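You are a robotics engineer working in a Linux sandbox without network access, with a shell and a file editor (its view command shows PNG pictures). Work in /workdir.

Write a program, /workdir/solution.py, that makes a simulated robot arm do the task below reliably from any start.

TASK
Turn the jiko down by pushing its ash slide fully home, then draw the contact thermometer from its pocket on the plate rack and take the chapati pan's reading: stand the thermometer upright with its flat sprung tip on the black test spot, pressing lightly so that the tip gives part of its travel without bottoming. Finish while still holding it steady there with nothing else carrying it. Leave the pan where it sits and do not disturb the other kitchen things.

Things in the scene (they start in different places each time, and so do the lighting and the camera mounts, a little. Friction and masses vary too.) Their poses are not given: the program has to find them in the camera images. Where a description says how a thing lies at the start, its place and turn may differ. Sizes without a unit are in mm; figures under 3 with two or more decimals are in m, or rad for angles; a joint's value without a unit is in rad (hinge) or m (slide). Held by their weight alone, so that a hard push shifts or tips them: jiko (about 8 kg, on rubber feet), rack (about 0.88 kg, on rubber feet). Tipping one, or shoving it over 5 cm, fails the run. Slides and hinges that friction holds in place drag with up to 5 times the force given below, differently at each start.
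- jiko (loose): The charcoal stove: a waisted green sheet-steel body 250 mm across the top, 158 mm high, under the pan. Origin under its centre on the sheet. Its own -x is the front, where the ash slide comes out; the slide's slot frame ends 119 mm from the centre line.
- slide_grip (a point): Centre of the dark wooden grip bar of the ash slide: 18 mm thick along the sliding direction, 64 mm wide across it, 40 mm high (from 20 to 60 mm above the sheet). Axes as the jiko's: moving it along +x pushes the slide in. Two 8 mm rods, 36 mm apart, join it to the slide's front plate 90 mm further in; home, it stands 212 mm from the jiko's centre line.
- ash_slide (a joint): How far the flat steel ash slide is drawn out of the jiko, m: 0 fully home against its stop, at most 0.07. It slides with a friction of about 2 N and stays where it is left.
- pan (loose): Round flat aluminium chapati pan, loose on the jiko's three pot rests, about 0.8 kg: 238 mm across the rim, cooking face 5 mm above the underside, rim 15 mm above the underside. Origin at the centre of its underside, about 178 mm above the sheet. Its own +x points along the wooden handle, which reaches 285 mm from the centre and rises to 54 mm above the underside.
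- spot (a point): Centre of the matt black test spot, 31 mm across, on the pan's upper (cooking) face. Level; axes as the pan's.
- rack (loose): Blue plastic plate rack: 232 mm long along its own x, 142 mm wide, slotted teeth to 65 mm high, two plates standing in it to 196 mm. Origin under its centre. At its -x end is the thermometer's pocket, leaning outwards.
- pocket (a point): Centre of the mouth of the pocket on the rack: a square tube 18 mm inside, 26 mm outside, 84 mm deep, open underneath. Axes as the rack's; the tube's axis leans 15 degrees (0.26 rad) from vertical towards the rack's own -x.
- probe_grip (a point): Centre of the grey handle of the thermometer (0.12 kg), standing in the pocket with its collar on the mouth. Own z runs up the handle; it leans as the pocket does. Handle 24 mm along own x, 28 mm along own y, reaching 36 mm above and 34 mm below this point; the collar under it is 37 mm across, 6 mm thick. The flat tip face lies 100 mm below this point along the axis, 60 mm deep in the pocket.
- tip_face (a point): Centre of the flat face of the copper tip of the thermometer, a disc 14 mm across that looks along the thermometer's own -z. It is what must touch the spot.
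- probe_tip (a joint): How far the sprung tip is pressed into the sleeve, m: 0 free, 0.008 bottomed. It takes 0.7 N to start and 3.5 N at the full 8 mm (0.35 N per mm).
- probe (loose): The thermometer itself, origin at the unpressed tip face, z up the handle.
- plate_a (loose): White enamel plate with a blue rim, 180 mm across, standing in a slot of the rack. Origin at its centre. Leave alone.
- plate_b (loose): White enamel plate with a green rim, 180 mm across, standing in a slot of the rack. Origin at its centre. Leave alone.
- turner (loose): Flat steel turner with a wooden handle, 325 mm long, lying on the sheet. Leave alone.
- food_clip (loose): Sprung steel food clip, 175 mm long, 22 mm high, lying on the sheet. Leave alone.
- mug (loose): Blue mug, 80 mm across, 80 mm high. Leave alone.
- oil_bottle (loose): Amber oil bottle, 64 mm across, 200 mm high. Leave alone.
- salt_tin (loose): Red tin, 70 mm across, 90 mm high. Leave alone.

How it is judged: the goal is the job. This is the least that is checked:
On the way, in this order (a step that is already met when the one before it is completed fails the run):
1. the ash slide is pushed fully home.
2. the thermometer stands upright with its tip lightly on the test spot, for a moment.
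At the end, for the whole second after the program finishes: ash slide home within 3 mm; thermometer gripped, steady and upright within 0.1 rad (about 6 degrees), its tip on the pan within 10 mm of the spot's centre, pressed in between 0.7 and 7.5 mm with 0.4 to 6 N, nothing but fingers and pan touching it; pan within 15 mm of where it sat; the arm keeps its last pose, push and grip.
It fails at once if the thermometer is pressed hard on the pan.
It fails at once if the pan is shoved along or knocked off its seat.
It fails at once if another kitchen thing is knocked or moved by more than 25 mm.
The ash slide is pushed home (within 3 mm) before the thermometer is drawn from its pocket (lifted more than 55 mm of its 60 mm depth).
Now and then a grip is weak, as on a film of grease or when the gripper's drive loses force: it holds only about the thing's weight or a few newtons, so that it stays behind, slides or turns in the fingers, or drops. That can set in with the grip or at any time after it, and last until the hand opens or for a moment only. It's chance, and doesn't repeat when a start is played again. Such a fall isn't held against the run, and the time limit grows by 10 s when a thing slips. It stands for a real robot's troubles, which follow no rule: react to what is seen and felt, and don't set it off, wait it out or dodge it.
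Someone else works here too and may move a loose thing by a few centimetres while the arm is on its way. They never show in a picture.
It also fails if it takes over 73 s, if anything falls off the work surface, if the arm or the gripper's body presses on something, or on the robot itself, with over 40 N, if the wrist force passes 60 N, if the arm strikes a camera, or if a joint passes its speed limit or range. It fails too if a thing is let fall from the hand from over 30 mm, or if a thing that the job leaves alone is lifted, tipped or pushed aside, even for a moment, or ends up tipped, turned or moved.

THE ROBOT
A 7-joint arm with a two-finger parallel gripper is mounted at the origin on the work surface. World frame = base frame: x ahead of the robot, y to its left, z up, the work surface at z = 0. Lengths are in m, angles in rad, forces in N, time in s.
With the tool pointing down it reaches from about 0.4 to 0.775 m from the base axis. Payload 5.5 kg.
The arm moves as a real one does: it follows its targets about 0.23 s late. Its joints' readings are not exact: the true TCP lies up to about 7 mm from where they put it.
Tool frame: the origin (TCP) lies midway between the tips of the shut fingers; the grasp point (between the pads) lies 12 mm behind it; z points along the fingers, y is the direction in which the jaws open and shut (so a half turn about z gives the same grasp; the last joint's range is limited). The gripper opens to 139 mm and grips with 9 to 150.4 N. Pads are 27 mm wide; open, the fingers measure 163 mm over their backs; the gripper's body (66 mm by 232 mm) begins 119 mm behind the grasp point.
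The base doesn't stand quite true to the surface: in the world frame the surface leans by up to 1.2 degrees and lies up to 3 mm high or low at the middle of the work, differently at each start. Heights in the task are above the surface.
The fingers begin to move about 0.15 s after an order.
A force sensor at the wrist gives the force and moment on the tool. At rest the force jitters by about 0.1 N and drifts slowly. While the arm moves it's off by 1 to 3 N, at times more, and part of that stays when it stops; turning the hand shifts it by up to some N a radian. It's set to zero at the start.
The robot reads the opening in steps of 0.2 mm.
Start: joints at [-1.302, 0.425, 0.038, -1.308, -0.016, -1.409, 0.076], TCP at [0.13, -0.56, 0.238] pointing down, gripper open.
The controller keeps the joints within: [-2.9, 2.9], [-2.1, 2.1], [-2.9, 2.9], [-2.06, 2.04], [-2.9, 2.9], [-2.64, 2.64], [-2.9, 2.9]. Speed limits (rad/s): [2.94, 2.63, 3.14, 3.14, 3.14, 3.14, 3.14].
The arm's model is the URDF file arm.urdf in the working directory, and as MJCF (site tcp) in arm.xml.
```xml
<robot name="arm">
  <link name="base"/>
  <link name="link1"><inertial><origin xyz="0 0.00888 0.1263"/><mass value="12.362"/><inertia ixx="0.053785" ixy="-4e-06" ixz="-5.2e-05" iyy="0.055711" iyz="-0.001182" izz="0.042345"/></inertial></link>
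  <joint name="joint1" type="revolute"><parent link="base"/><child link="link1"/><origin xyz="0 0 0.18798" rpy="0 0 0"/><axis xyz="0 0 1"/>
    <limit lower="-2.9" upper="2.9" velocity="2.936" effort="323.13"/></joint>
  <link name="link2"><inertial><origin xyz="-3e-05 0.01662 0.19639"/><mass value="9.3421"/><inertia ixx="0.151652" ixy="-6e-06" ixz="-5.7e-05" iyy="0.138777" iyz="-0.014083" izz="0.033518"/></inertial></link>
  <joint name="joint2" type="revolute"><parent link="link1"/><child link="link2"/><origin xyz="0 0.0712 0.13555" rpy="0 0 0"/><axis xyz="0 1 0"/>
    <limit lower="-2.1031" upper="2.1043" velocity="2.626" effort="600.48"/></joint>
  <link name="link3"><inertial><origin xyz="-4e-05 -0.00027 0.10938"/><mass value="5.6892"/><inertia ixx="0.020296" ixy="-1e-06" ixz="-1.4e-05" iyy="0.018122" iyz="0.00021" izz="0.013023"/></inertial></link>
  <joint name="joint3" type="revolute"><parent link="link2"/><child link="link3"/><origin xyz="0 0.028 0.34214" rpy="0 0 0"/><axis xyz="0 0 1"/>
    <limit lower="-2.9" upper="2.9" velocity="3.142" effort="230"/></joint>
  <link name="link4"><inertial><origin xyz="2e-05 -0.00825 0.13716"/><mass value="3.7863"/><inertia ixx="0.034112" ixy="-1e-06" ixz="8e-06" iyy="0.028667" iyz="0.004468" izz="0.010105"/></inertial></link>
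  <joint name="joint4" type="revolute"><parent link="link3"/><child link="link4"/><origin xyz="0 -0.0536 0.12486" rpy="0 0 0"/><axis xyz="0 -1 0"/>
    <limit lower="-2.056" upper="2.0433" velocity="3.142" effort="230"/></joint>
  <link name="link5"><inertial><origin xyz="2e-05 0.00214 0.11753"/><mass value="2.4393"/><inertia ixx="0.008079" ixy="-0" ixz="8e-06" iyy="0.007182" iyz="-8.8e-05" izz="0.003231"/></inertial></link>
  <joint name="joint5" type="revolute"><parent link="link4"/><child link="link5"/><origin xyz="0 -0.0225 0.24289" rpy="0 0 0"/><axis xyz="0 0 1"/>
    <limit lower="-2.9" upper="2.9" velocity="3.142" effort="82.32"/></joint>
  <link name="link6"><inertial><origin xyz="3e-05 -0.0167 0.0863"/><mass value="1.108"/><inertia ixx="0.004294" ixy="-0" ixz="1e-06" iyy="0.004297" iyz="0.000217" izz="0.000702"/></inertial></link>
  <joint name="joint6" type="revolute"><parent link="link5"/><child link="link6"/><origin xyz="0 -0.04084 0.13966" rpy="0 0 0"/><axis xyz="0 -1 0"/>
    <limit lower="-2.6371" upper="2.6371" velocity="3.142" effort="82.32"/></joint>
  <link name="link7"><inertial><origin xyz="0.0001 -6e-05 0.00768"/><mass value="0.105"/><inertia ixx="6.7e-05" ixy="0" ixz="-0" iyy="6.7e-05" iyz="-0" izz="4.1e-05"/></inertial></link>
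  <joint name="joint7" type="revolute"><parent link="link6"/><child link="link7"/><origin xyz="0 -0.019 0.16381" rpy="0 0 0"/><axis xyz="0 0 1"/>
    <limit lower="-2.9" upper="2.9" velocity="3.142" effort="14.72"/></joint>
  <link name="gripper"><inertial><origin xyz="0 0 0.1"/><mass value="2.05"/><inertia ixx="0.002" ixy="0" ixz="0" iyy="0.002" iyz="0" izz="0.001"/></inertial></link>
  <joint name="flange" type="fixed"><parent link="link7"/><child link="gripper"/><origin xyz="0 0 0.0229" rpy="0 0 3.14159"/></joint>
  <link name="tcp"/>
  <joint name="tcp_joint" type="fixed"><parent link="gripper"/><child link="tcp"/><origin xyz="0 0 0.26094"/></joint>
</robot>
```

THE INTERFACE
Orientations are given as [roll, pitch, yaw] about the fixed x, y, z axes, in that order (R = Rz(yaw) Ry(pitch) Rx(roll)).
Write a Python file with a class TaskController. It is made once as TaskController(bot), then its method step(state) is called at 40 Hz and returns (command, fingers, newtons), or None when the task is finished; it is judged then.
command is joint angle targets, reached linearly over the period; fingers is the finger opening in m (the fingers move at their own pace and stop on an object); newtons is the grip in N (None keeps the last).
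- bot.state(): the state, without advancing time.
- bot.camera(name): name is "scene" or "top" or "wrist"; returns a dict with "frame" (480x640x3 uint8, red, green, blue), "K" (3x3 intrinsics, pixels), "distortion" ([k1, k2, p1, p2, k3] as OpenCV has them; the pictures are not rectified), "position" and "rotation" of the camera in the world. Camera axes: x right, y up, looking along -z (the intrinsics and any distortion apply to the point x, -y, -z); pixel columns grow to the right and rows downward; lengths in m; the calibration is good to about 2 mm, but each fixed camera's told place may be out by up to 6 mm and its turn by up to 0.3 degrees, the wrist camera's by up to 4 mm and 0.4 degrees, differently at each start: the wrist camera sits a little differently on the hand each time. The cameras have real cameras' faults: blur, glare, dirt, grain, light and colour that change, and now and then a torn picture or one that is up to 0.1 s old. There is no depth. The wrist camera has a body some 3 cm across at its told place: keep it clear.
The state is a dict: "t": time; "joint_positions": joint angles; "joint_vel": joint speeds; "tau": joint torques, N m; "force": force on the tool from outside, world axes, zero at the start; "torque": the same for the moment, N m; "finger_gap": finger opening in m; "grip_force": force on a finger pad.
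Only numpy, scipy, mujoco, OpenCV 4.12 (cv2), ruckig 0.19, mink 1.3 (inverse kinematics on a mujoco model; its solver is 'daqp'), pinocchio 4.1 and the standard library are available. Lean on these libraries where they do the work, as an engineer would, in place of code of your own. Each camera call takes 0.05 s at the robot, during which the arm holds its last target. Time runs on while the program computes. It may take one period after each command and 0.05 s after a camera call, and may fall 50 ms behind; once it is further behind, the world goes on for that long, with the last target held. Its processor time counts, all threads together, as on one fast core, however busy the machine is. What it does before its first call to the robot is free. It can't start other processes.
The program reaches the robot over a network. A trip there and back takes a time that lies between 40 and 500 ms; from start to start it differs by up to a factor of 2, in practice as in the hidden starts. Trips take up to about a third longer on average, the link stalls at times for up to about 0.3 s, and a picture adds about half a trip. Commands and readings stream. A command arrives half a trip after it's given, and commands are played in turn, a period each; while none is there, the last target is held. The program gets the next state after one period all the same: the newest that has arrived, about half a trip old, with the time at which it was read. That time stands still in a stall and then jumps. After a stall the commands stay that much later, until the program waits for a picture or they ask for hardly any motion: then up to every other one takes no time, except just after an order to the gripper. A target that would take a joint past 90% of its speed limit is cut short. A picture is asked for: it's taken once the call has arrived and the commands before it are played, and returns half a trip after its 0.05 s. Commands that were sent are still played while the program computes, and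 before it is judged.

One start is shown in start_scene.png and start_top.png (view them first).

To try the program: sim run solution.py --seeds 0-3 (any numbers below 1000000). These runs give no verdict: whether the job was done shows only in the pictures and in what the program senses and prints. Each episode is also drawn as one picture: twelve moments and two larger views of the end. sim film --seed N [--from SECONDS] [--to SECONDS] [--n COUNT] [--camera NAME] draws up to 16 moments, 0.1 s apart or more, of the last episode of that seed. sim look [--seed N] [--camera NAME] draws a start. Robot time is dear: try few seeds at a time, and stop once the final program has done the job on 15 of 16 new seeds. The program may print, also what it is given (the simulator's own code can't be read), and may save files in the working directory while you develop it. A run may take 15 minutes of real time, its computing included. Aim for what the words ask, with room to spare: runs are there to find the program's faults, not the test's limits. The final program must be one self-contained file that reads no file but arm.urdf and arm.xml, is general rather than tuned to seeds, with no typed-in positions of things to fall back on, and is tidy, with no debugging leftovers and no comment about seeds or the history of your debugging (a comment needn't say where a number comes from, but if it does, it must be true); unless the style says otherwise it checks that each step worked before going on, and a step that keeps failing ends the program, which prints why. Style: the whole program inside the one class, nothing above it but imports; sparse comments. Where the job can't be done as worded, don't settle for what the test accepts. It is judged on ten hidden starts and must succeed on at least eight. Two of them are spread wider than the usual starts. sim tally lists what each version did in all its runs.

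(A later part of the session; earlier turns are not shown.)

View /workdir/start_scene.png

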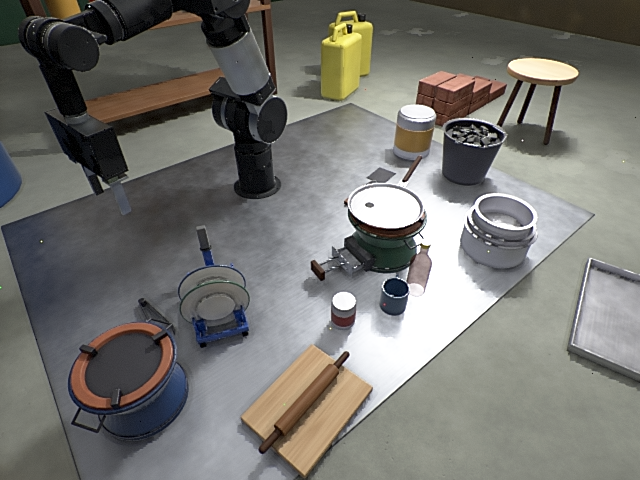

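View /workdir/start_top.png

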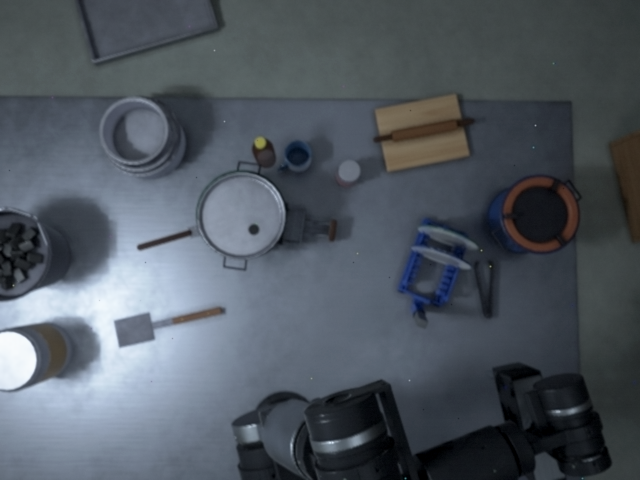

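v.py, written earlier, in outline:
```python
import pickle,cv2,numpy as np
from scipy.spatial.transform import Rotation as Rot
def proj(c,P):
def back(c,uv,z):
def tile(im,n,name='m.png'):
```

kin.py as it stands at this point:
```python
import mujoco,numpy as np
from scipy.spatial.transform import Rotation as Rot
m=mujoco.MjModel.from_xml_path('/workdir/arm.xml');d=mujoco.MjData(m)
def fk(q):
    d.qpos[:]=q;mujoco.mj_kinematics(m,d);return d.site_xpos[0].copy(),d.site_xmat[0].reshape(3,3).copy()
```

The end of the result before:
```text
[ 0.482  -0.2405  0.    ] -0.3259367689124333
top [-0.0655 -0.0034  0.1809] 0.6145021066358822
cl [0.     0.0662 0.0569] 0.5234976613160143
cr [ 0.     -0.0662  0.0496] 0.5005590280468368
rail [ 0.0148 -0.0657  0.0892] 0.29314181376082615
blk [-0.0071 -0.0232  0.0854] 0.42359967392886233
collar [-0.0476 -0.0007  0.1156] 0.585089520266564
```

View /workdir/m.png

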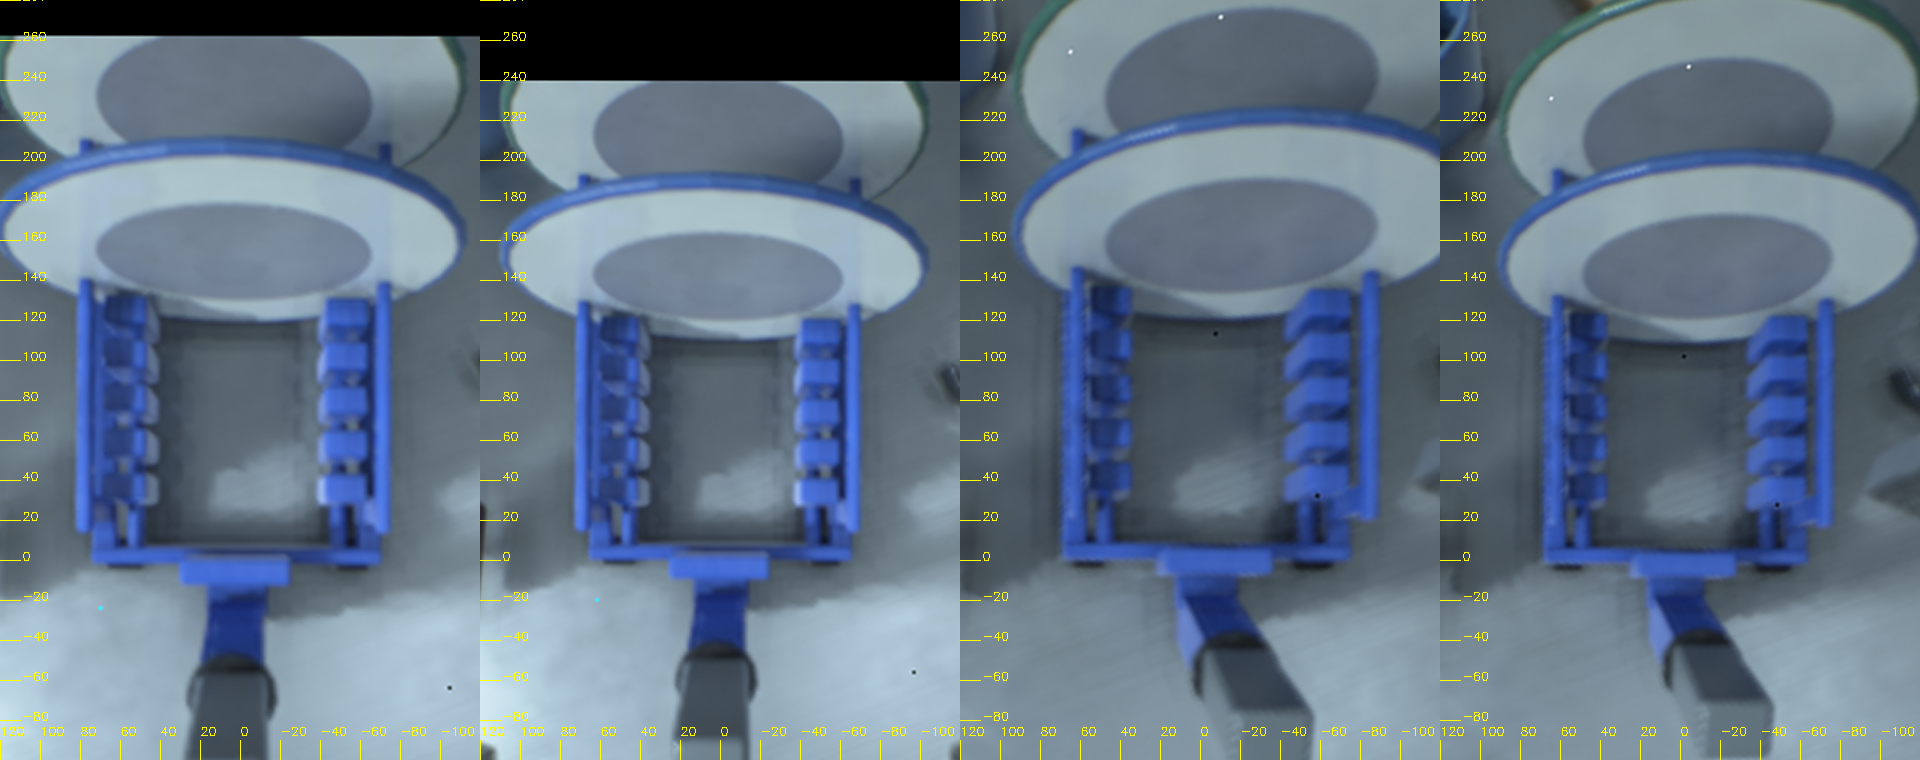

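```bash
cd /workdir; python3 -c "
from v import *;from kin import fk
im=[]
for s in [0,7]:
  L,P=pickle.load(open(f'd/e_{s}.pk','rb'));P=[p for p in P if p[1]=='wrist']
  for p in [P[0],P[2],P[4]]:
    c=p[2];t,R=fk(p[3]['joint_positions']);g=p[3]['finger_gap']/2
    a=cv2.resize(c['frame'][260:340,150:470,::-1],None,fx=6,fy=6,interpolation=cv2.INTER_CUBIC);a=(255*(a/255)**.7).astype('u1')
    for y in [-g,g,-g-.012,g+.012]:
      for x in [-.0135,.0135]:
        for z in [0,-.024,-.06]:
          u=(proj(c,t+R@[x,y,z])-[150,260]+.5)*6;cv2.circle(a,tuple(int(i) for i in u),2,(0,0,255),-1)
    im.append(a)
tile([im[0],im[1],im[3],im[5]],1)"
```

View /workdir/m.png

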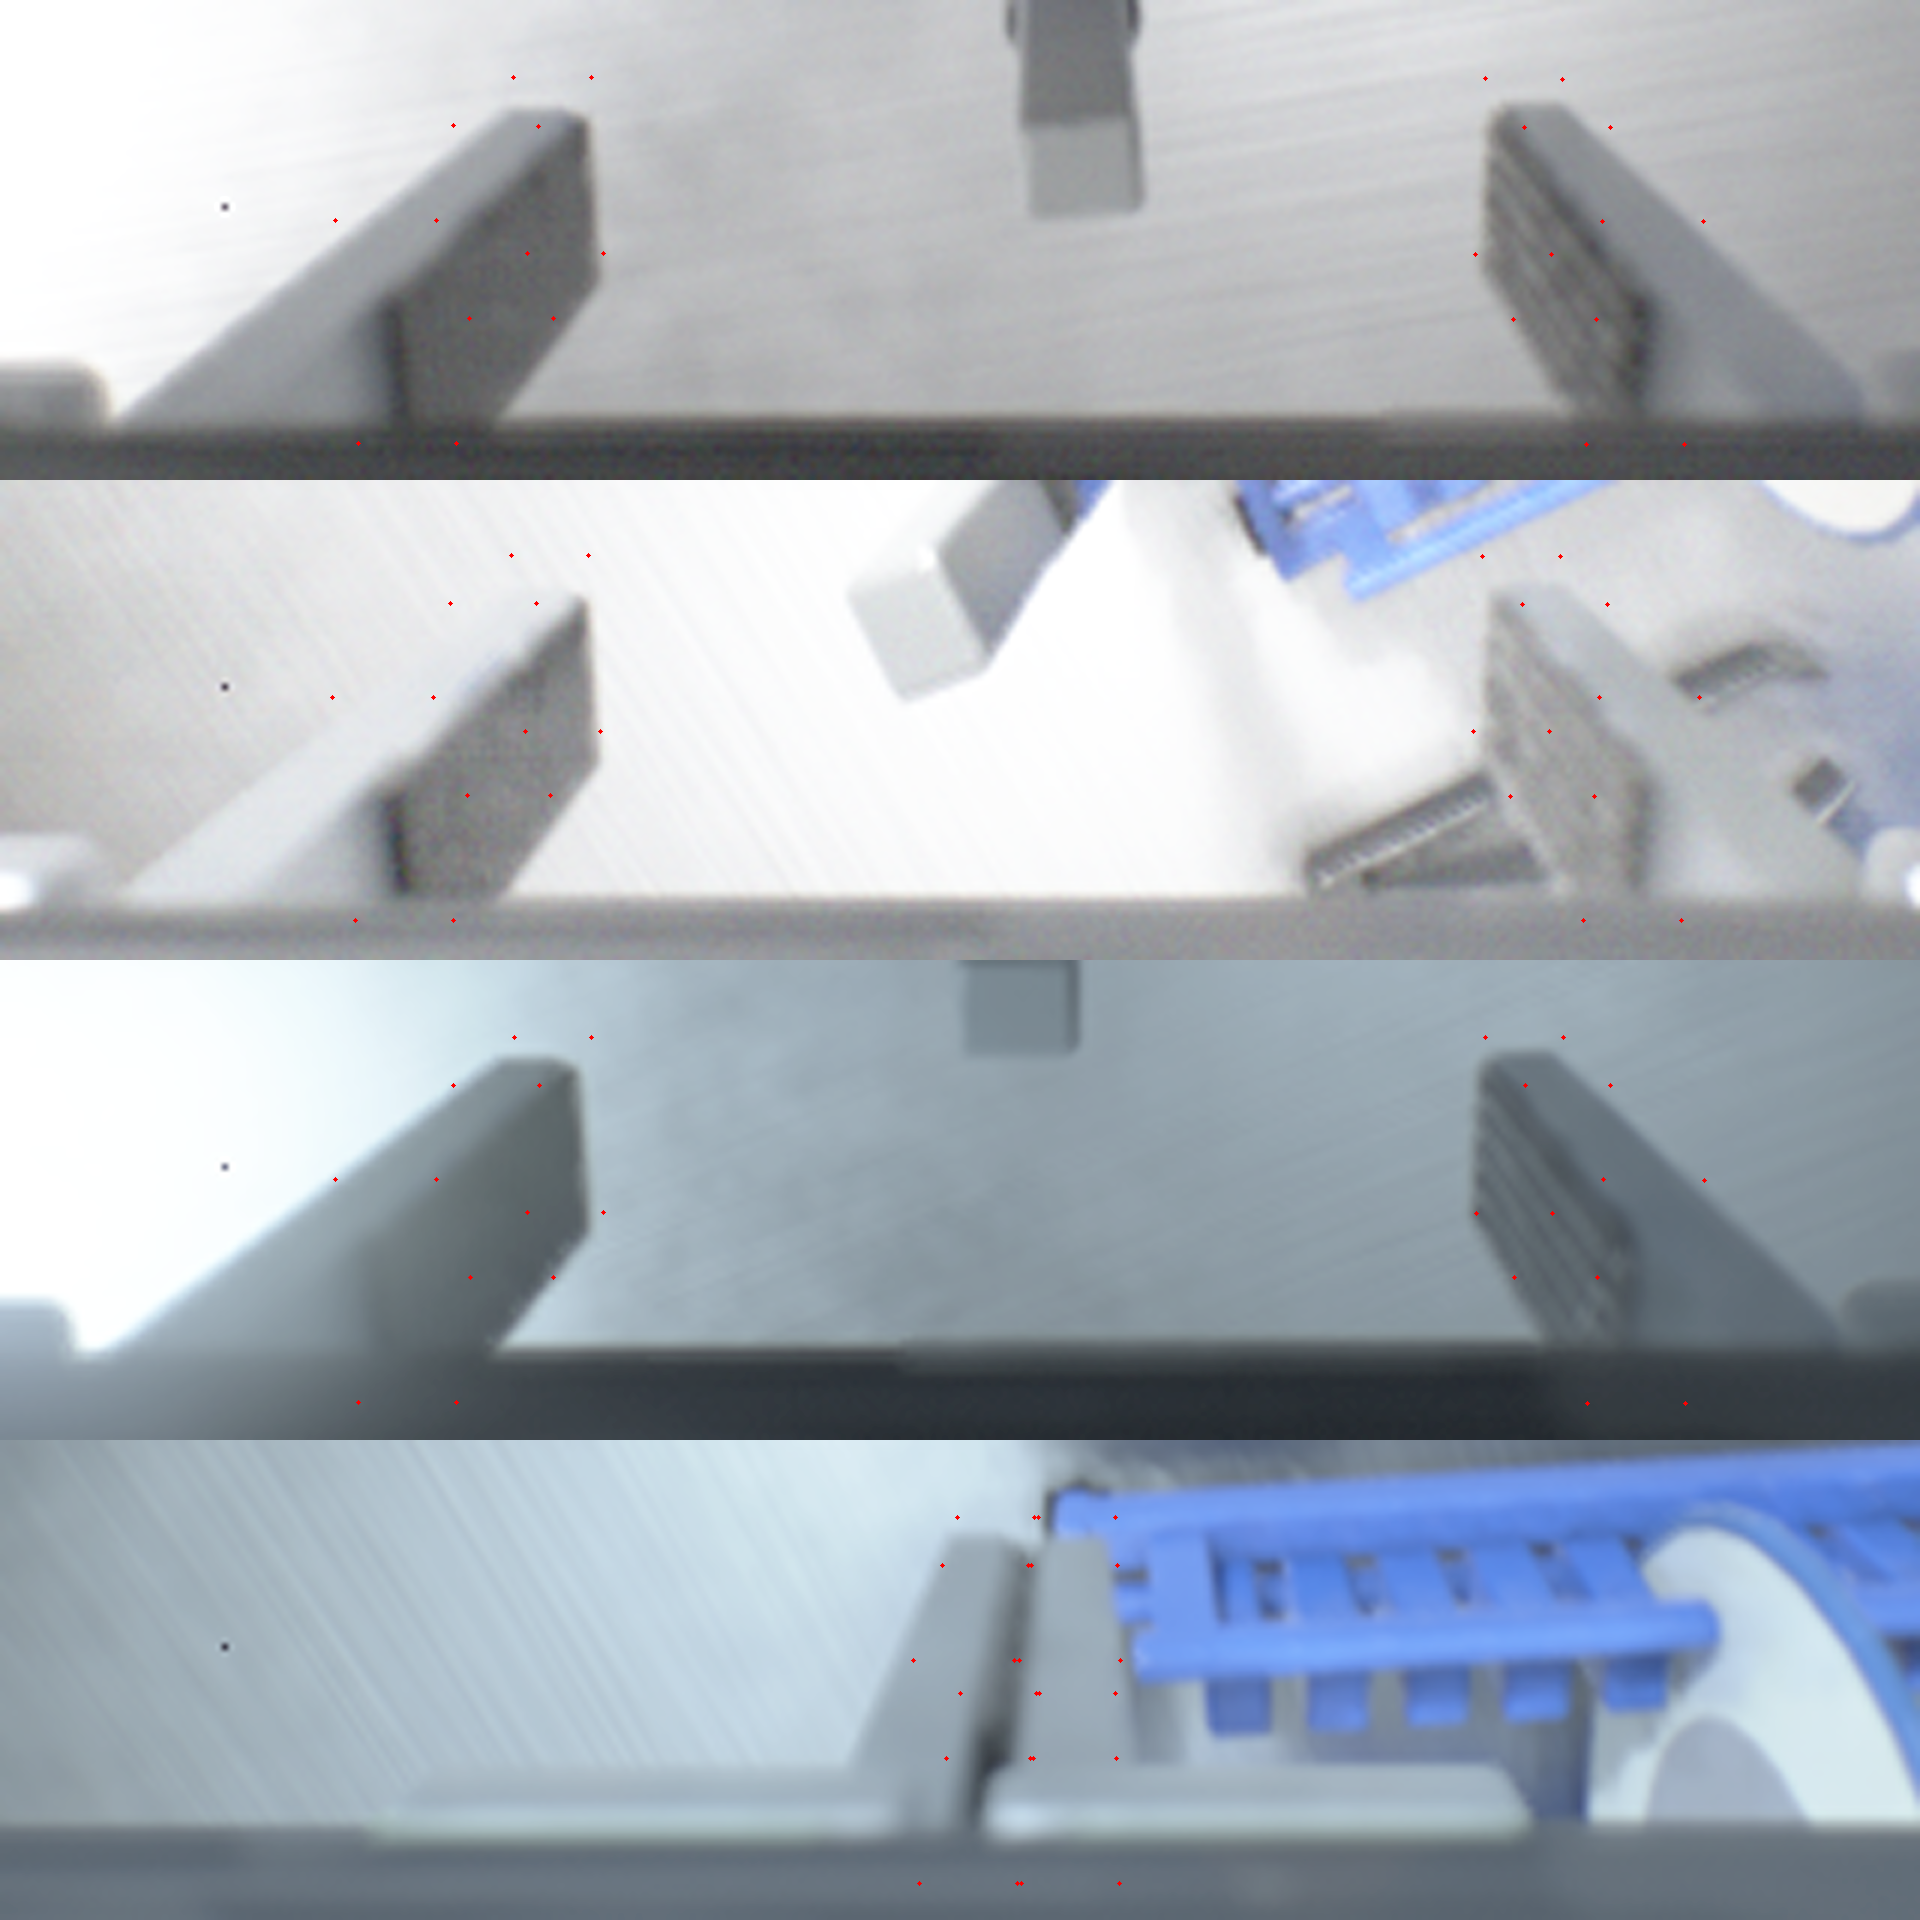

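```bash
cd /workdir; cat > head.txt <<'E'
import itertools
from collections import deque
from types import SimpleNamespace

import cv2
import mink
import mujoco
import numpy as np
import ruckig
from scipy.optimize import least_squares
from scipy.spatial.transform import Rotation


class TaskController:
    DT = 0.025
    UP = np.array([0.0, 0.0, 1.0])
    OPEN = 0.139
    LEAN = 0.26
    MOUTH_Z = 0.100
    FACE_Z = 0.183
    BAR_HOME = 0.212

    def __init__(self, bot):
        self.bot = bot
        cv2.setNumThreads(1)
        self.build_shapes()
        self.mount_error = np.zeros(6)
        self.mount = None

E
cat > vis.txt <<'E'
    # ---------- geometry ----------

    @staticmethod
    def pose(x=0.0, y=0.0, z=0.0, yaw=0.0, pitch=0.0, roll=0.0):
        """One 4x4 pose, or a stack of them if any argument is an array."""
        values = np.stack(np.broadcast_arrays(x, y, z, yaw, pitch, roll), -1).astype(float)
        T = np.zeros(values.shape[:-1] + (4, 4))
        T[..., :3, :3] = Rotation.from_euler("ZYX", values[..., 3:]).as_matrix()
        T[..., :3, 3] = values[..., :3]
        T[..., 3, 3] = 1
        return T

    @staticmethod
    def apply(T, points):
        return np.asarray(points) @ np.swapaxes(T[..., :3, :3], -1, -2) + T[..., None, :3, 3]

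    @staticmethod
    def grid(*axes):
        return np.stack(np.meshgrid(*axes, indexing="ij"), -1).reshape(-1, len(axes))

    def shape(self, parts, spacing=0.005):
        """Edge samples and a ray-casting model of boxes (3 half sizes) and cylinders (2)."""
        spec = mujoco.MjSpec()
        points, tangents, radii = [], [], []
        for size, T in parts:
            box = len(size) == 3
            spec.worldbody.add_geom(
                type=mujoco.mjtGeom.mjGEOM_BOX if box else mujoco.mjtGeom.mjGEOM_CYLINDER,
                size=(*size, 0)[:3], pos=T[:3, 3],
                quat=Rotation.from_matrix(T[:3, :3]).as_quat(scalar_first=True))
            along = [np.arange(spacing / 2, h - spacing / 4, spacing) for h in size]
            along = [np.r_[-a, a] for a in along]
            edges = []
            if box:
                for k in range(3):
                    p = self.grid(*[along[k] if i == k else [-h, h] for i, h in enumerate(size)])
                    edges.append((p, np.eye(3)[k], 0))
            else:
                turn, z = self.grid(np.linspace(0, 2 * np.pi, int(8 * size[0] / spacing), False),
                                    [-size[1], size[1]]).T
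                cos, sin = np.cos(turn), np.sin(turn)
                edges.append((np.c_[size[0] * cos, size[0] * sin, z], np.c_[-sin, cos, 0 * z], 0))
                edges += [(np.outer(along[1], self.UP), self.UP, side * size[0]) for side in (-1, 1)]
            for p, tangent, radius in edges:
                points.append(self.apply(T, p))
                tangents.append(np.broadcast_to(tangent, p.shape) @ T[:3, :3].T)
                radii.append(np.full(len(p), radius))
        model = spec.compile()
        data = mujoco.MjData(model)
        mujoco.mj_forward(model, data)
        return SimpleNamespace(model=model, data=data, points=np.vstack(points),
                               tangents=np.vstack(tangents), radii=np.concatenate(radii))

    def build_shapes(self):
        at = self.pose
        self.finger = self.shape([((0.0135, 0.006, 0.03), at(z=-0.03))], 0.004)
        self.probe = self.shape([((0.012, 0.014, 0.035), at(z=0.101)),
                                 ((0.0185, 0.003), at(z=0.063)),
                                 ((0.007, 0.03), at(z=0.03))], 0.004)
        # The rack's frame has its origin on the sheet under the pocket's mouth.
        self.mouth = at(z=self.MOUTH_Z, pitch=-self.LEAN)
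        self.rack = self.shape([((0.013, 0.013, 0.03), self.mouth @ at(z=-0.03))]
                               + [((0.003, 0.05), at(0.115, y, 0.066, pitch=np.pi / 2))
                                  for y in (-0.068, 0.068)], 0.006)
        # The slide's frame has its origin on the sheet under the bar.
        self.slide = self.shape([((0.009, 0.032, 0.02), at(z=0.04))]
                                + [((0.004, 0.038), at(0.047, y, 0.04, pitch=np.pi / 2))
                                   for y in (-0.018, 0.018)])
        self.disc = self.shape([((0.0155, 0.0001), at())], 0.004)
        self.rim = self.shape([((0.119, 0.0001), at(z=0.01))], 0.02)

    # ---------- pictures ----------

    def make_view(self, shot, name, gap):
        told = self.pose(*shot["position"], *shot["rotation"][::-1])
        view = SimpleNamespace(K=shot["K"], distortion=shot["distortion"], frame=shot["frame"],
                               told=told, tool=None, gap=gap, maps={})
        if name == "wrist":
            view.tool = told @ np.linalg.inv(self.mount)
        view.image = cv2.GaussianBlur(shot["frame"].astype(np.float32), (0, 0), 0.7)
        return view

    def eye(self, view):
        return view.told if view.tool is None else view.told @ self.mount_fix

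    def project(self, view, points):
        eye = self.eye(view)
        local = (points - eye[:3, 3]) @ eye[:3, :3]
        depth = np.maximum(-local[..., 2], 0.01)
        x, y = local[..., 0] / depth, -local[..., 1] / depth
        if np.any(view.distortion):
            k1, k2, p1, p2, k3 = view.distortion
            r = np.minimum(x * x + y * y, 1.5)
            gain = 1 + r * (k1 + r * (k2 + r * k3))
            x, y = (x * gain + 2 * p1 * x * y + p2 * (r + 2 * x * x),
                    y * gain + 2 * p2 * x * y + p1 * (r + 2 * y * y))
        return np.stack([view.K[0, 0] * x + view.K[0, 2], view.K[1, 1] * y + view.K[1, 2]], -1)

    @staticmethod
    def sample(image, pixels):
        return cv2.remap(image, pixels.astype(np.float32), None, cv2.INTER_LINEAR)

    def feature(self, view, kind):
        """A per-pixel map that depends little on the light's strength and colour."""
        if kind not in view.maps:
            floor = 4 + 0.1 * view.image[::8, ::8].mean()
            if kind == "light":
                result = np.log(cv2.cvtColor(view.image, cv2.COLOR_RGB2GRAY) + floor)
            elif kind == "slope":
                light = self.feature(view, "light")
                result = cv2.merge([cv2.Sobel(light, -1, 1, 0, scale=1 / 8),
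                                    cv2.Sobel(light, -1, 0, 1, scale=1 / 8)])
            else:
                planes = [np.log(c + floor) for c in cv2.split(cv2.blur(view.image, (3, 3)))]
                r, g, b = [c - np.median((c - planes[1])[80:320:6, 80:560:6]) for c in planes]
                tint = {"blue": lambda: (b - (r + 2 * g) / 3 - 0.12) / 0.25,
                        "brown": lambda: (r - np.maximum(g, b) - 0.03) / 0.2,
                        "yellow": lambda: (np.minimum(r, g) - b - 0.4) / 0.3}
                result = np.clip(tint[kind](), 0, 1)
            view.maps[kind] = result.astype(np.float32)
        return view.maps[kind]

    def colour_score(self, view, kind, poses, inside, outside):
        """For each pose, how much more of the colour the inside points show than the outside ones."""
        pixels = self.project(view, self.apply(poses, np.vstack([inside, outside])))
        values = self.sample(self.feature(view, kind), pixels)
        return values[:, :len(inside)].mean(1) - values[:, len(inside):].mean(1)

    def fingers(self, view):
        return [(self.finger, view.tool @ self.pose(y=side * (view.gap / 2 + 0.006)))
                for side in (-1, 1)]

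    def visible_edges(self, view, things):
        """For each (shape, pose), the edge points and tangents that nothing in the model hides."""
        eye = self.eye(view)[:3, 3]
        blockers = things if view.tool is None else things + self.fingers(view)
        result = []
        for shape, T in things:
            across = np.cross(shape.tangents, shape.points - (eye - T[:3, 3]) @ T[:3, :3])
            across /= np.linalg.norm(across, axis=1, keepdims=True)
            points = shape.points + shape.radii[:, None] * across
            world = self.apply(T, points)
            reach = np.linalg.norm(world - eye, axis=1)
            pixels = self.project(view, world)
            last_row = 474 if view.tool is None else 318
            seen = np.all((pixels > 5) & (pixels < [634, last_row]), axis=1)
            for other, U in blockers:
                rays = ((world - eye) / reach[:, None]) @ U[:3, :3]
                hit, geom = np.zeros(len(rays)), np.zeros(len(rays), np.int32)
                mujoco.mj_multiRay(m=other.model, d=other.data, pnt=(eye - U[:3, 3]) @ U[:3, :3],
                                   vec=rays.ravel(), geomgroup=None, flg_static=True, bodyexclude=-1,
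                                   geomid=geom, dist=hit, normal=None, nray=len(rays), cutoff=10)
                seen &= (hit < 0) | (hit > reach - 0.002)
            result.append((points[seen], shape.tangents[seen]))
        return result

    def edge_pixels(self, view, T, points, tangents):
        pixels = self.project(view, self.apply(T, points))
        along = self.project(view, self.apply(T, points + 0.001 * tangents)) - pixels
        along /= np.linalg.norm(along, axis=-1, keepdims=True) + 1e-9
        return pixels, along, along[..., ::-1] * [1, -1]

    def edge_score(self, view, poses, points, tangents):
        """For each pose, how well the picture's edges line up with the model's (0 to 1)."""
        pixels, along, normal = self.edge_pixels(view, poses, points, tangents)
        slope = self.sample(self.feature(view, "slope"), pixels)
        right, wrong = (slope * normal).sum(-1) ** 2, (slope * along).sum(-1) ** 2
        return ((right - wrong) / (right + wrong + 0.02 ** 2)).mean(-1)

    def nearest_edges(self, view, pixels, along, normal, reach):
        """Offset along each normal to the likeliest edge, and that edge's weight (0 to 1)."""
        steps = np.arange(-reach - 1, reach + 1.1, 0.5)
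        line = pixels[:, None] + steps[:, None] * normal[:, None]
        profile = sum(self.sample(view.image, line + k * along[:, None]) for k in (-1.3, 0, 1.3)) / 3
        slope = np.linalg.norm(profile[:, 2:] - profile[:, :-2], axis=2)
        slope /= profile.mean((1, 2))[:, None] + 20
        before, here, after = slope[:, :-2], slope[:, 1:-1], slope[:, 2:]
        steps = steps[2:-2]
        merit = np.sqrt(here) * ((here >= before) & (here > after)) * np.exp(-(steps / reach) ** 2)
        best = np.arange(len(pixels)), merit.argmax(1)
        bend = np.minimum(before[best] - 2 * here[best] + after[best], -1e-6)
        offset = steps[best[1]] + np.clip(0.25 * (before[best] - after[best]) / bend, -0.5, 0.5)
        return offset, (merit[best] > 0) * here[best] ** 2 / (here[best] ** 2 + 0.04 ** 2)

    def fit(self, views, place, guess, spread, reaches=(5, 3, 2), prior=None):
        """Fit the edges of place(view, x), a list of (shape, pose); also returns the share found."""
        x = np.array(guess, float)
        prior = x.copy() if prior is None else prior
        for reach in reaches:
            found = []
            for view in views:
                things = place(view, x)
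                for i, (points, tangents) in enumerate(self.visible_edges(view, things)):
                    if len(points):
                        pixels, along, normal = self.edge_pixels(view, things[i][1], points, tangents)
                        offset, weight = self.nearest_edges(view, pixels, along, normal, reach)
                        found.append((view, i, points, pixels + offset[:, None] * normal, normal, weight))
            if not found:
                return x, 0.0
            weights = np.concatenate([f[-1] for f in found])

            def misses(x):
                placed = {id(view): place(view, x) for view in views}
                return np.concatenate([
                    ((self.project(view, self.apply(placed[id(view)][i][1], points)) - edge) * normal).sum(1)
                    for view, i, points, edge, normal, _ in found])

            def residuals(x):
                miss = misses(x)
                return np.r_[weights * miss / np.sqrt(1 + (4 * miss / reach) ** 2) ** 0.75,
                             (x - prior) / spread]

            x = least_squares(residuals, x, x_scale=spread, method="lm", ftol=1e-2).x
        return x, float(np.mean(weights * (np.abs(misses(x)) < 1)))

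    # ---------- finding things ----------

    def calibrate_wrist(self, views):
        """Correct the wrist camera's told place from where it sees the fingers."""
        def place(view, shift):
            back = np.eye(4)
            back[:3, 3] = -view.told[:3, :3] @ shift
            return [(shape, back @ T) for shape, T in self.fingers(view)]

        self.mount_fix = np.eye(4)
        span = np.arange(-0.007, 0.0071, 0.001)
        shifts = self.grid(span, span, [0])
        score = 0
        for view in views:
            things = self.fingers(view)
            for (_, T), edges in zip(things, self.visible_edges(view, things)):
                poses = self.pose(*(-shifts @ view.told[:3, :3].T).T) @ T
                score = score + self.edge_score(view, poses, *edges)
        shift, quality = self.fit(views, place, shifts[score.argmax()], np.full(3, 0.002),
                                  (2.5, 2), np.zeros(3))
        if quality > 0.25:
            self.mount_fix = self.pose(*shift)
        return quality

    def overhead(self, view, centre, half, step, z):
        """The picture's brightness on a level square grid, and the grid's points."""
        span = np.arange(-half, half + step / 2, step)
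        points = self.grid(centre[0] + span, centre[1] + span, [z]).reshape(len(span), len(span), 3)
        return self.sample(self.feature(view, "light"), self.project(view, points)), points

    @staticmethod
    def spot_map(light, step):
        """How much darker a spot-sized disc is than the darkest part of its surround."""
        size = int(round(0.012 / step)) | 1
        ring = np.zeros((2 * int(round(0.025 / step)) + 1,) * 2, np.uint8)
        cv2.circle(ring, (len(ring) // 2,) * 2, len(ring) // 2, 1)
        smooth = cv2.blur(light, (size, size))
        core = cv2.getStructuringElement(cv2.MORPH_ELLIPSE, (size, size))
        return cv2.erode(smooth, ring) - cv2.dilate(smooth, core)

    def find_pan(self, views):
        """Centre of the pan: a circle of the rim's size with a dark spot in it."""
        step = 0.004
        u, v = np.mgrid[-34:35, -34:35] * step
        ring = np.exp(-((np.hypot(u, v) - 0.117) / 0.005) ** 2)
        kernel = ring / ring.sum() * np.exp(2j * np.arctan2(v, u))
        score = 0
        for view in views:
            light, points = self.overhead(view, (0.5, 0), 0.64, step, self.FACE_Z + 0.008)
            gu, gv = np.gradient(light)
            turn = (gu + 1j * gv) ** 2 / (gu ** 2 + gv ** 2 + 0.03 ** 2)
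            score = score + cv2.filter2D(turn.real.copy(), -1, kernel.real)
            score = score + cv2.filter2D(turn.imag.copy(), -1, kernel.imag)
            spot = np.clip(self.spot_map(light, step), 0, 0.3)
            score = score + cv2.dilate(spot, np.ones((33, 33), np.uint8))
        radius = np.hypot(points[..., 0], points[..., 1])
        score[(radius < 0.3) | (radius > 0.88)] = 0
        centre = points.reshape(-1, 3)[score.argmax()]
        centre, _ = self.fit(views, lambda _, x: [(self.rim, self.pose(*x))],
                             [*centre[:2], self.FACE_Z], np.array([0.01, 0.01, 0.003]), (3, 2))
        return centre, score.max() / len(views)

    def find_spot(self, views, near, half):
        step = 0.002
        score = 0
        for view in views:
            light, points = self.overhead(view, near, half + 0.03, step, near[2])
            score = score + self.spot_map(light, step)
        points = points.reshape(-1, 3)
        score = score.ravel() * (np.linalg.norm(points - near, axis=1) < half)
        spot, quality = self.fit(views, lambda _, x: [(self.disc, self.pose(*x))],
                                 points[score.argmax()], np.array([0.01, 0.01, 0.001]), (4, 2))
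        return spot, quality * (score.max() > 0.04 * len(views))

    def bar_score(self, views, places):
        inside = self.grid([-0.004, 0.004], np.linspace(-0.025, 0.025, 5), [0.04, 0.055])
        outside = np.r_[self.grid([-0.04, 0.035], [-0.025, 0, 0.025], [0.05]),
                        self.grid([-0.01, 0, 0.01], [-0.055, 0.055], [0.05])]
        poses = self.pose(*places.T)
        return [self.colour_score(view, "brown", poses, inside, outside) for view in views]

    def find_bar(self, views, pan):
        """The slide's (x, y, z, yaw): a brown bar lying across a radius of the jiko."""
        yaw, out, side = self.grid(np.radians(np.arange(-180, 180, 1.5)),
                                   self.BAR_HOME + np.arange(-0.005, 0.085, 0.005), [0]).T
        places = np.c_[pan[0] - out * np.cos(yaw), pan[1] - out * np.sin(yaw), 0 * yaw, yaw]
        scores = self.bar_score(views, places)
        score = np.mean(scores, 0) + np.min(scores, 0)
        radius = np.hypot(places[:, 0], places[:, 1])
        score[(radius < 0.3) | (radius > 0.85)] = -1
        return places[score.argmax()], score.max() / 2

    def track_bar(self, views, near):
        span = np.arange(-0.06, 0.061, 0.004)
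        places = near + self.grid(span, span, [0], np.linspace(-0.2, 0.2, 5))
        score = self.bar_score(views[-1:], places)[0]
        poses = self.pose(*places[np.argsort(-score)[:200]].T)
        edges = self.visible_edges(views[-1], [(self.slide, poses[0])])[0]
        if not len(edges[0]):
            return near, 0.0
        best = np.argsort(-score)[self.edge_score(views[-1], poses, *edges).argmax()]
        bar, quality = self.fit(views, lambda _, x: [(self.slide, self.pose(*x))],
                                places[best], np.array([0.01, 0.01, 0.003, 0.1]))
        return bar, quality * (score.max() > 0.15)

    def rack_score(self, views, places):
        inside = np.r_[self.grid(np.linspace(0.07, 0.15, 5), [-0.064, -0.05, 0.05, 0.064], [0.045]),
                       self.grid([0.052], np.linspace(-0.06, 0.06, 7), [0.035]),
                       self.grid([0.025, 0.032, 0.04], [-0.006, 0.006], [0.055]),
                       self.grid([0.225, 0.265], [-0.06, 0.06], [0.045])]
        outside = np.r_[self.grid(np.linspace(0.08, 0.15, 4), [-0.09, -0.018, 0.018, 0.09], [0.04]),
                        self.grid([0, 0.025], [-0.06, -0.038, 0.038, 0.06], [0.05]),
                        self.grid([-0.04], [-0.02, 0, 0.02], [0.09])]
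        poses = self.pose(*places.T)
        return np.mean([self.colour_score(view, "blue", poses, inside, outside) for view in views], 0)

    def find_rack(self, views):
        """The rack's (x, y, z, yaw), trying every blue place within reach as its pocket."""
        points = self.grid(np.arange(0, 0.85, 0.01), np.arange(-0.8, 0.8, 0.01), [0.06])
        blue = self.sample(self.feature(views[0], "blue"), self.project(views[0], points)[None])[0]
        blue[np.hypot(points[:, 0], points[:, 1]) > 0.85] = 0
        x, y, _ = points[np.argsort(-blue)[:min(600, 1 + (blue > 0.4).sum())]].T
        i, yaw = self.grid(range(len(x)), np.radians(np.arange(-180, 180, 10))).T
        i = i.astype(int)
        places = np.c_[x[i] - 0.04 * np.cos(yaw), y[i] - 0.04 * np.sin(yaw), 0 * yaw, yaw]
        best = places[self.rack_score(views[:1], places).argmax()]
        span = np.linspace(-0.012, 0.012, 9)
        places = best + self.grid(span, span, [0], np.linspace(-0.12, 0.12, 9))
        score = self.rack_score(views[:1], places)
        return places[score.argmax()], score.max()

    def pocketed(self, x):
        """Pose of the thermometer in a rack at x[:4], leaning by x[4:] more than the pocket."""
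        return self.pose(*x[:4]) @ self.mouth @ self.pose(0, 0, 0, 0, *x[4:]) @ self.pose(z=-0.06)

    def track_rack(self, views, near):
        best = np.array(near[:4])
        for shift, turn, count in ((0.063, 0.24, 19), (0.006, 0.06, 7)):
            span = np.linspace(-shift, shift, count)
            places = best + self.grid(span, span, [0], np.linspace(-turn, turn, 7))
            score = self.rack_score(views[-1:], places)
            best = places[score.argmax()]
        span = np.linspace(-0.006, 0.006, 9)
        places = best + self.grid(span, span, [-0.008, 0, 0.008], [0])
        poses = self.pose(*places.T) @ self.mouth @ self.pose(z=-0.06)
        edges = self.visible_edges(views[-1], [(self.probe, poses[len(poses) // 2]),
                                               (self.rack, self.pose(*best))])[0]
        if not len(edges[0]):
            return np.r_[near[:4], 0, 0], 0.0
        best = places[self.edge_score(views[-1], poses, *edges).argmax()]
        x, quality = self.fit(
            views, lambda _, x: [(self.probe, self.pocketed(x)), (self.rack, self.pose(*x[:4]))],
            np.r_[best, 0, 0], np.array([0.01, 0.01, 0.005, 0.1, 0.01, 0.01]), (4, 3, 2))
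        return x, quality * (score.max() > 0.3)
E
cat > t1.py <<'E'
from v import *;from kin import fk
import time
exec(open('head.txt').read()+open('vis.txt').read())
C=TaskController(None)
def setmount(w,q):
    p,R=fk(q);T=np.eye(4);T[:3,:3]=R;T[:3,3]=p
    C.mount=np.linalg.inv(T)@C.pose(*w['position'],*w['rotation'][::-1])
def draw(view,things,half=60,k=4,c=None):
    E=C.visible_edges(view,things);px=np.vstack([C.project(view,C.apply(T,e[0])) for (s,T),e in zip(things,E)])
    c=np.int32((px.max(0)+px.min(0))/2 if c is None else c)-half
    a=cv2.warpAffine(view.frame[:,:,::-1].copy(),np.array([[k,0,-k*c[0]],[0,k,-k*c[1]]],float),(2*half*k,2*half*k),flags=cv2.INTER_CUBIC)
    for p in px: cv2.circle(a,tuple(np.int32(np.round((p-c)*k))),1,(0,0,255),-1)
    return a
if __name__=='__main__':
  im=[];f=[]
  for s in range(16):
    o=pickle.load(open(f'd/g_{s}.pk','rb'));setmount(o['wrist'],o['st']['joint_positions'])
    t0=time.process_time()
    V=[C.make_view(o[n],n,.1387) for n in ['top','scene','wrist']]
    q=C.calibrate_wrist(V[2:]);t1=time.process_time()
    pan,a=C.find_pan(V[:2]);sp,d=C.find_spot(V[:2],pan,.085);bar,b=C.find_bar(V[:2],pan);rk,c=C.find_rack(V[:2])
    print(s,C.mount_fix[:3,3],'%.2f'%q,pan,'%.2f %.2f'%(a,d),bar,'%.2f'%b,rk,'%.2f'%c,'%.2f %.2f'%(t1-t0,time.process_time()-t1))
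    th=[(C.rim,C.pose(*pan)),(C.slide,C.pose(*bar)),(C.rack,C.pose(*rk)),(C.probe,C.pocketed(np.r_[rk,0,0])),(C.disc,C.pose(*sp))]
    im.append(draw(V[1],th,160,2)[100:540]);f.append(draw(V[2],C.fingers(V[2]),150,3)[360:540])
  tile(im,3);tile(f,2,'z.png')
E
python3 t1.py
```

```text
0 [-0.0015  0.0022  0.0003] 0.52 [0.612  0.1875 0.1875] 0.95 0.00 [ 0.3464  0.2662 -0.     -0.288 ] 0.56 [ 0.3806 -0.3421  0.     -0.0545] 0.94 0.04 0.24
1 [0.0025 0.0018 0.0002] 0.62 [0.4891 0.1693 0.1786] 0.89 0.64 [ 0.5592 -0.0675  0.      1.8588] 0.40 [ 0.4324 -0.2303  0.     -0.4091] 0.98 0.03 0.17
2 [-0.001   0.0032 -0.0002] 0.63 [0.5738 0.1483 0.186 ] 0.93 0.65 [ 0.5802 -0.0936  0.      1.597 ] 0.60 [ 0.3954 -0.323   0.     -0.4636] 0.97 0.02 0.15
3 [-0.0002  0.0006 -0.001 ] 0.58 [0.6176 0.1912 0.1837] 1.03 0.87 [ 0.5912 -0.0594  0.      1.4661] 0.51 [ 0.3954 -0.2913  0.     -0.6981] 0.94 0.02 0.14
4 [-0.0005 -0.     -0.0006] 0.65 [0.6777 0.1493 0.1852] 0.94 0.70 [ 0.6073 -0.1134  0.      1.309 ] 0.45 [ 0.4124 -0.196   0.     -0.4936] 0.94 0.03 0.20
5 [-0.0006 -0.0019 -0.0003] 0.67 [0.6669 0.1691 0.184 ] 0.98 0.76 [ 0.8029 -0.0665  0.      2.0944] 0.53 [ 0.4783 -0.2124  0.     -0.8427] 0.92 0.02 0.14
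6 [-0.0008  0.0014  0.0004] 0.60 [0.5171 0.1937 0.1843] 0.91 0.54 [ 0.4886 -0.0768  0.      1.4661] 0.18 [ 0.4503 -0.1934  0.     -0.9627] 0.90 0.03 0.16
7 [ 0.0004  0.0011 -0.0002] 0.65 [0.6271 0.1129 0.182 ] 0.98 0.56 [ 0.5267 -0.1127  0.      1.1519] 0.60 [ 0.4394 -0.2363  0.     -0.3491] 0.97 0.03 0.17
8 [ 0.001   0.0017 -0.0004] 0.68 [0.5344 0.2277 0.1786] 1.03 0.66 [ 0.5478 -0.029   0.      1.6232] 0.61 [ 0.4094 -0.2543  0.     -0.6981] 0.96 0.03 0.15
9 [-0.0014  0.0008 -0.0011] 0.63 [0.485  0.1329 0.1772] 0.91 0.57 [ 0.5541 -0.125   0.      1.8326] 0.73 [ 0.48   -0.1784  0.     -1.0172] 0.91 0.02 0.14
10 [0.0028 0.0018 0.0008] 0.60 [0.5996 0.2297 0.1827] 0.97 0.67 [ 0.6122 -0.012   0.      1.6232] 0.34 [ 0.4564 -0.2883  0.     -0.6981] 0.94 0.02 0.13
11 [-0.0019  0.0033 -0.0002] 0.66 [0.4305 0.3049 0.1753] 0.95 0.70 [0.4434 0.0583 0.     1.6232] 0.28 [ 0.4794 -0.3163  0.     -0.3791] 0.77 0.02 0.12
12 [ 0.0003 -0.0002 -0.0017] 0.60 [0.4982 0.3439 0.1817] 0.87 0.55 [0.5832 0.1388 0.     1.9635] 0.22 [ 0.5174 -0.2943  0.     -0.6381] 0.94 0.02 0.14
13 [-0.0016  0.001  -0.0011] 0.72 [0.5907 0.2322 0.183 ] 1.04 0.62 [0.64   0.0004 0.     1.7802] 0.46 [ 0.4384 -0.297   0.     -0.5236] 0.90 0.03 0.14
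14 [-0.0007  0.0021 -0.0006] 0.64 [0.476  0.1508 0.1813] 1.02 0.87 [ 0.4225 -0.1006  0.      1.3614] 0.47 [ 0.4794 -0.2903  0.     -0.3791] 0.95 0.02 0.15
15 [ 0.0031  0.0009 -0.0003] 0.68 [0.5934 0.283  0.1821] 0.98 0.99 [0.5322 0.0282 0.     1.3352] 0.67 [ 0.4484 -0.3163  0.     -0.3791] 0.96 0.02 0.15
```

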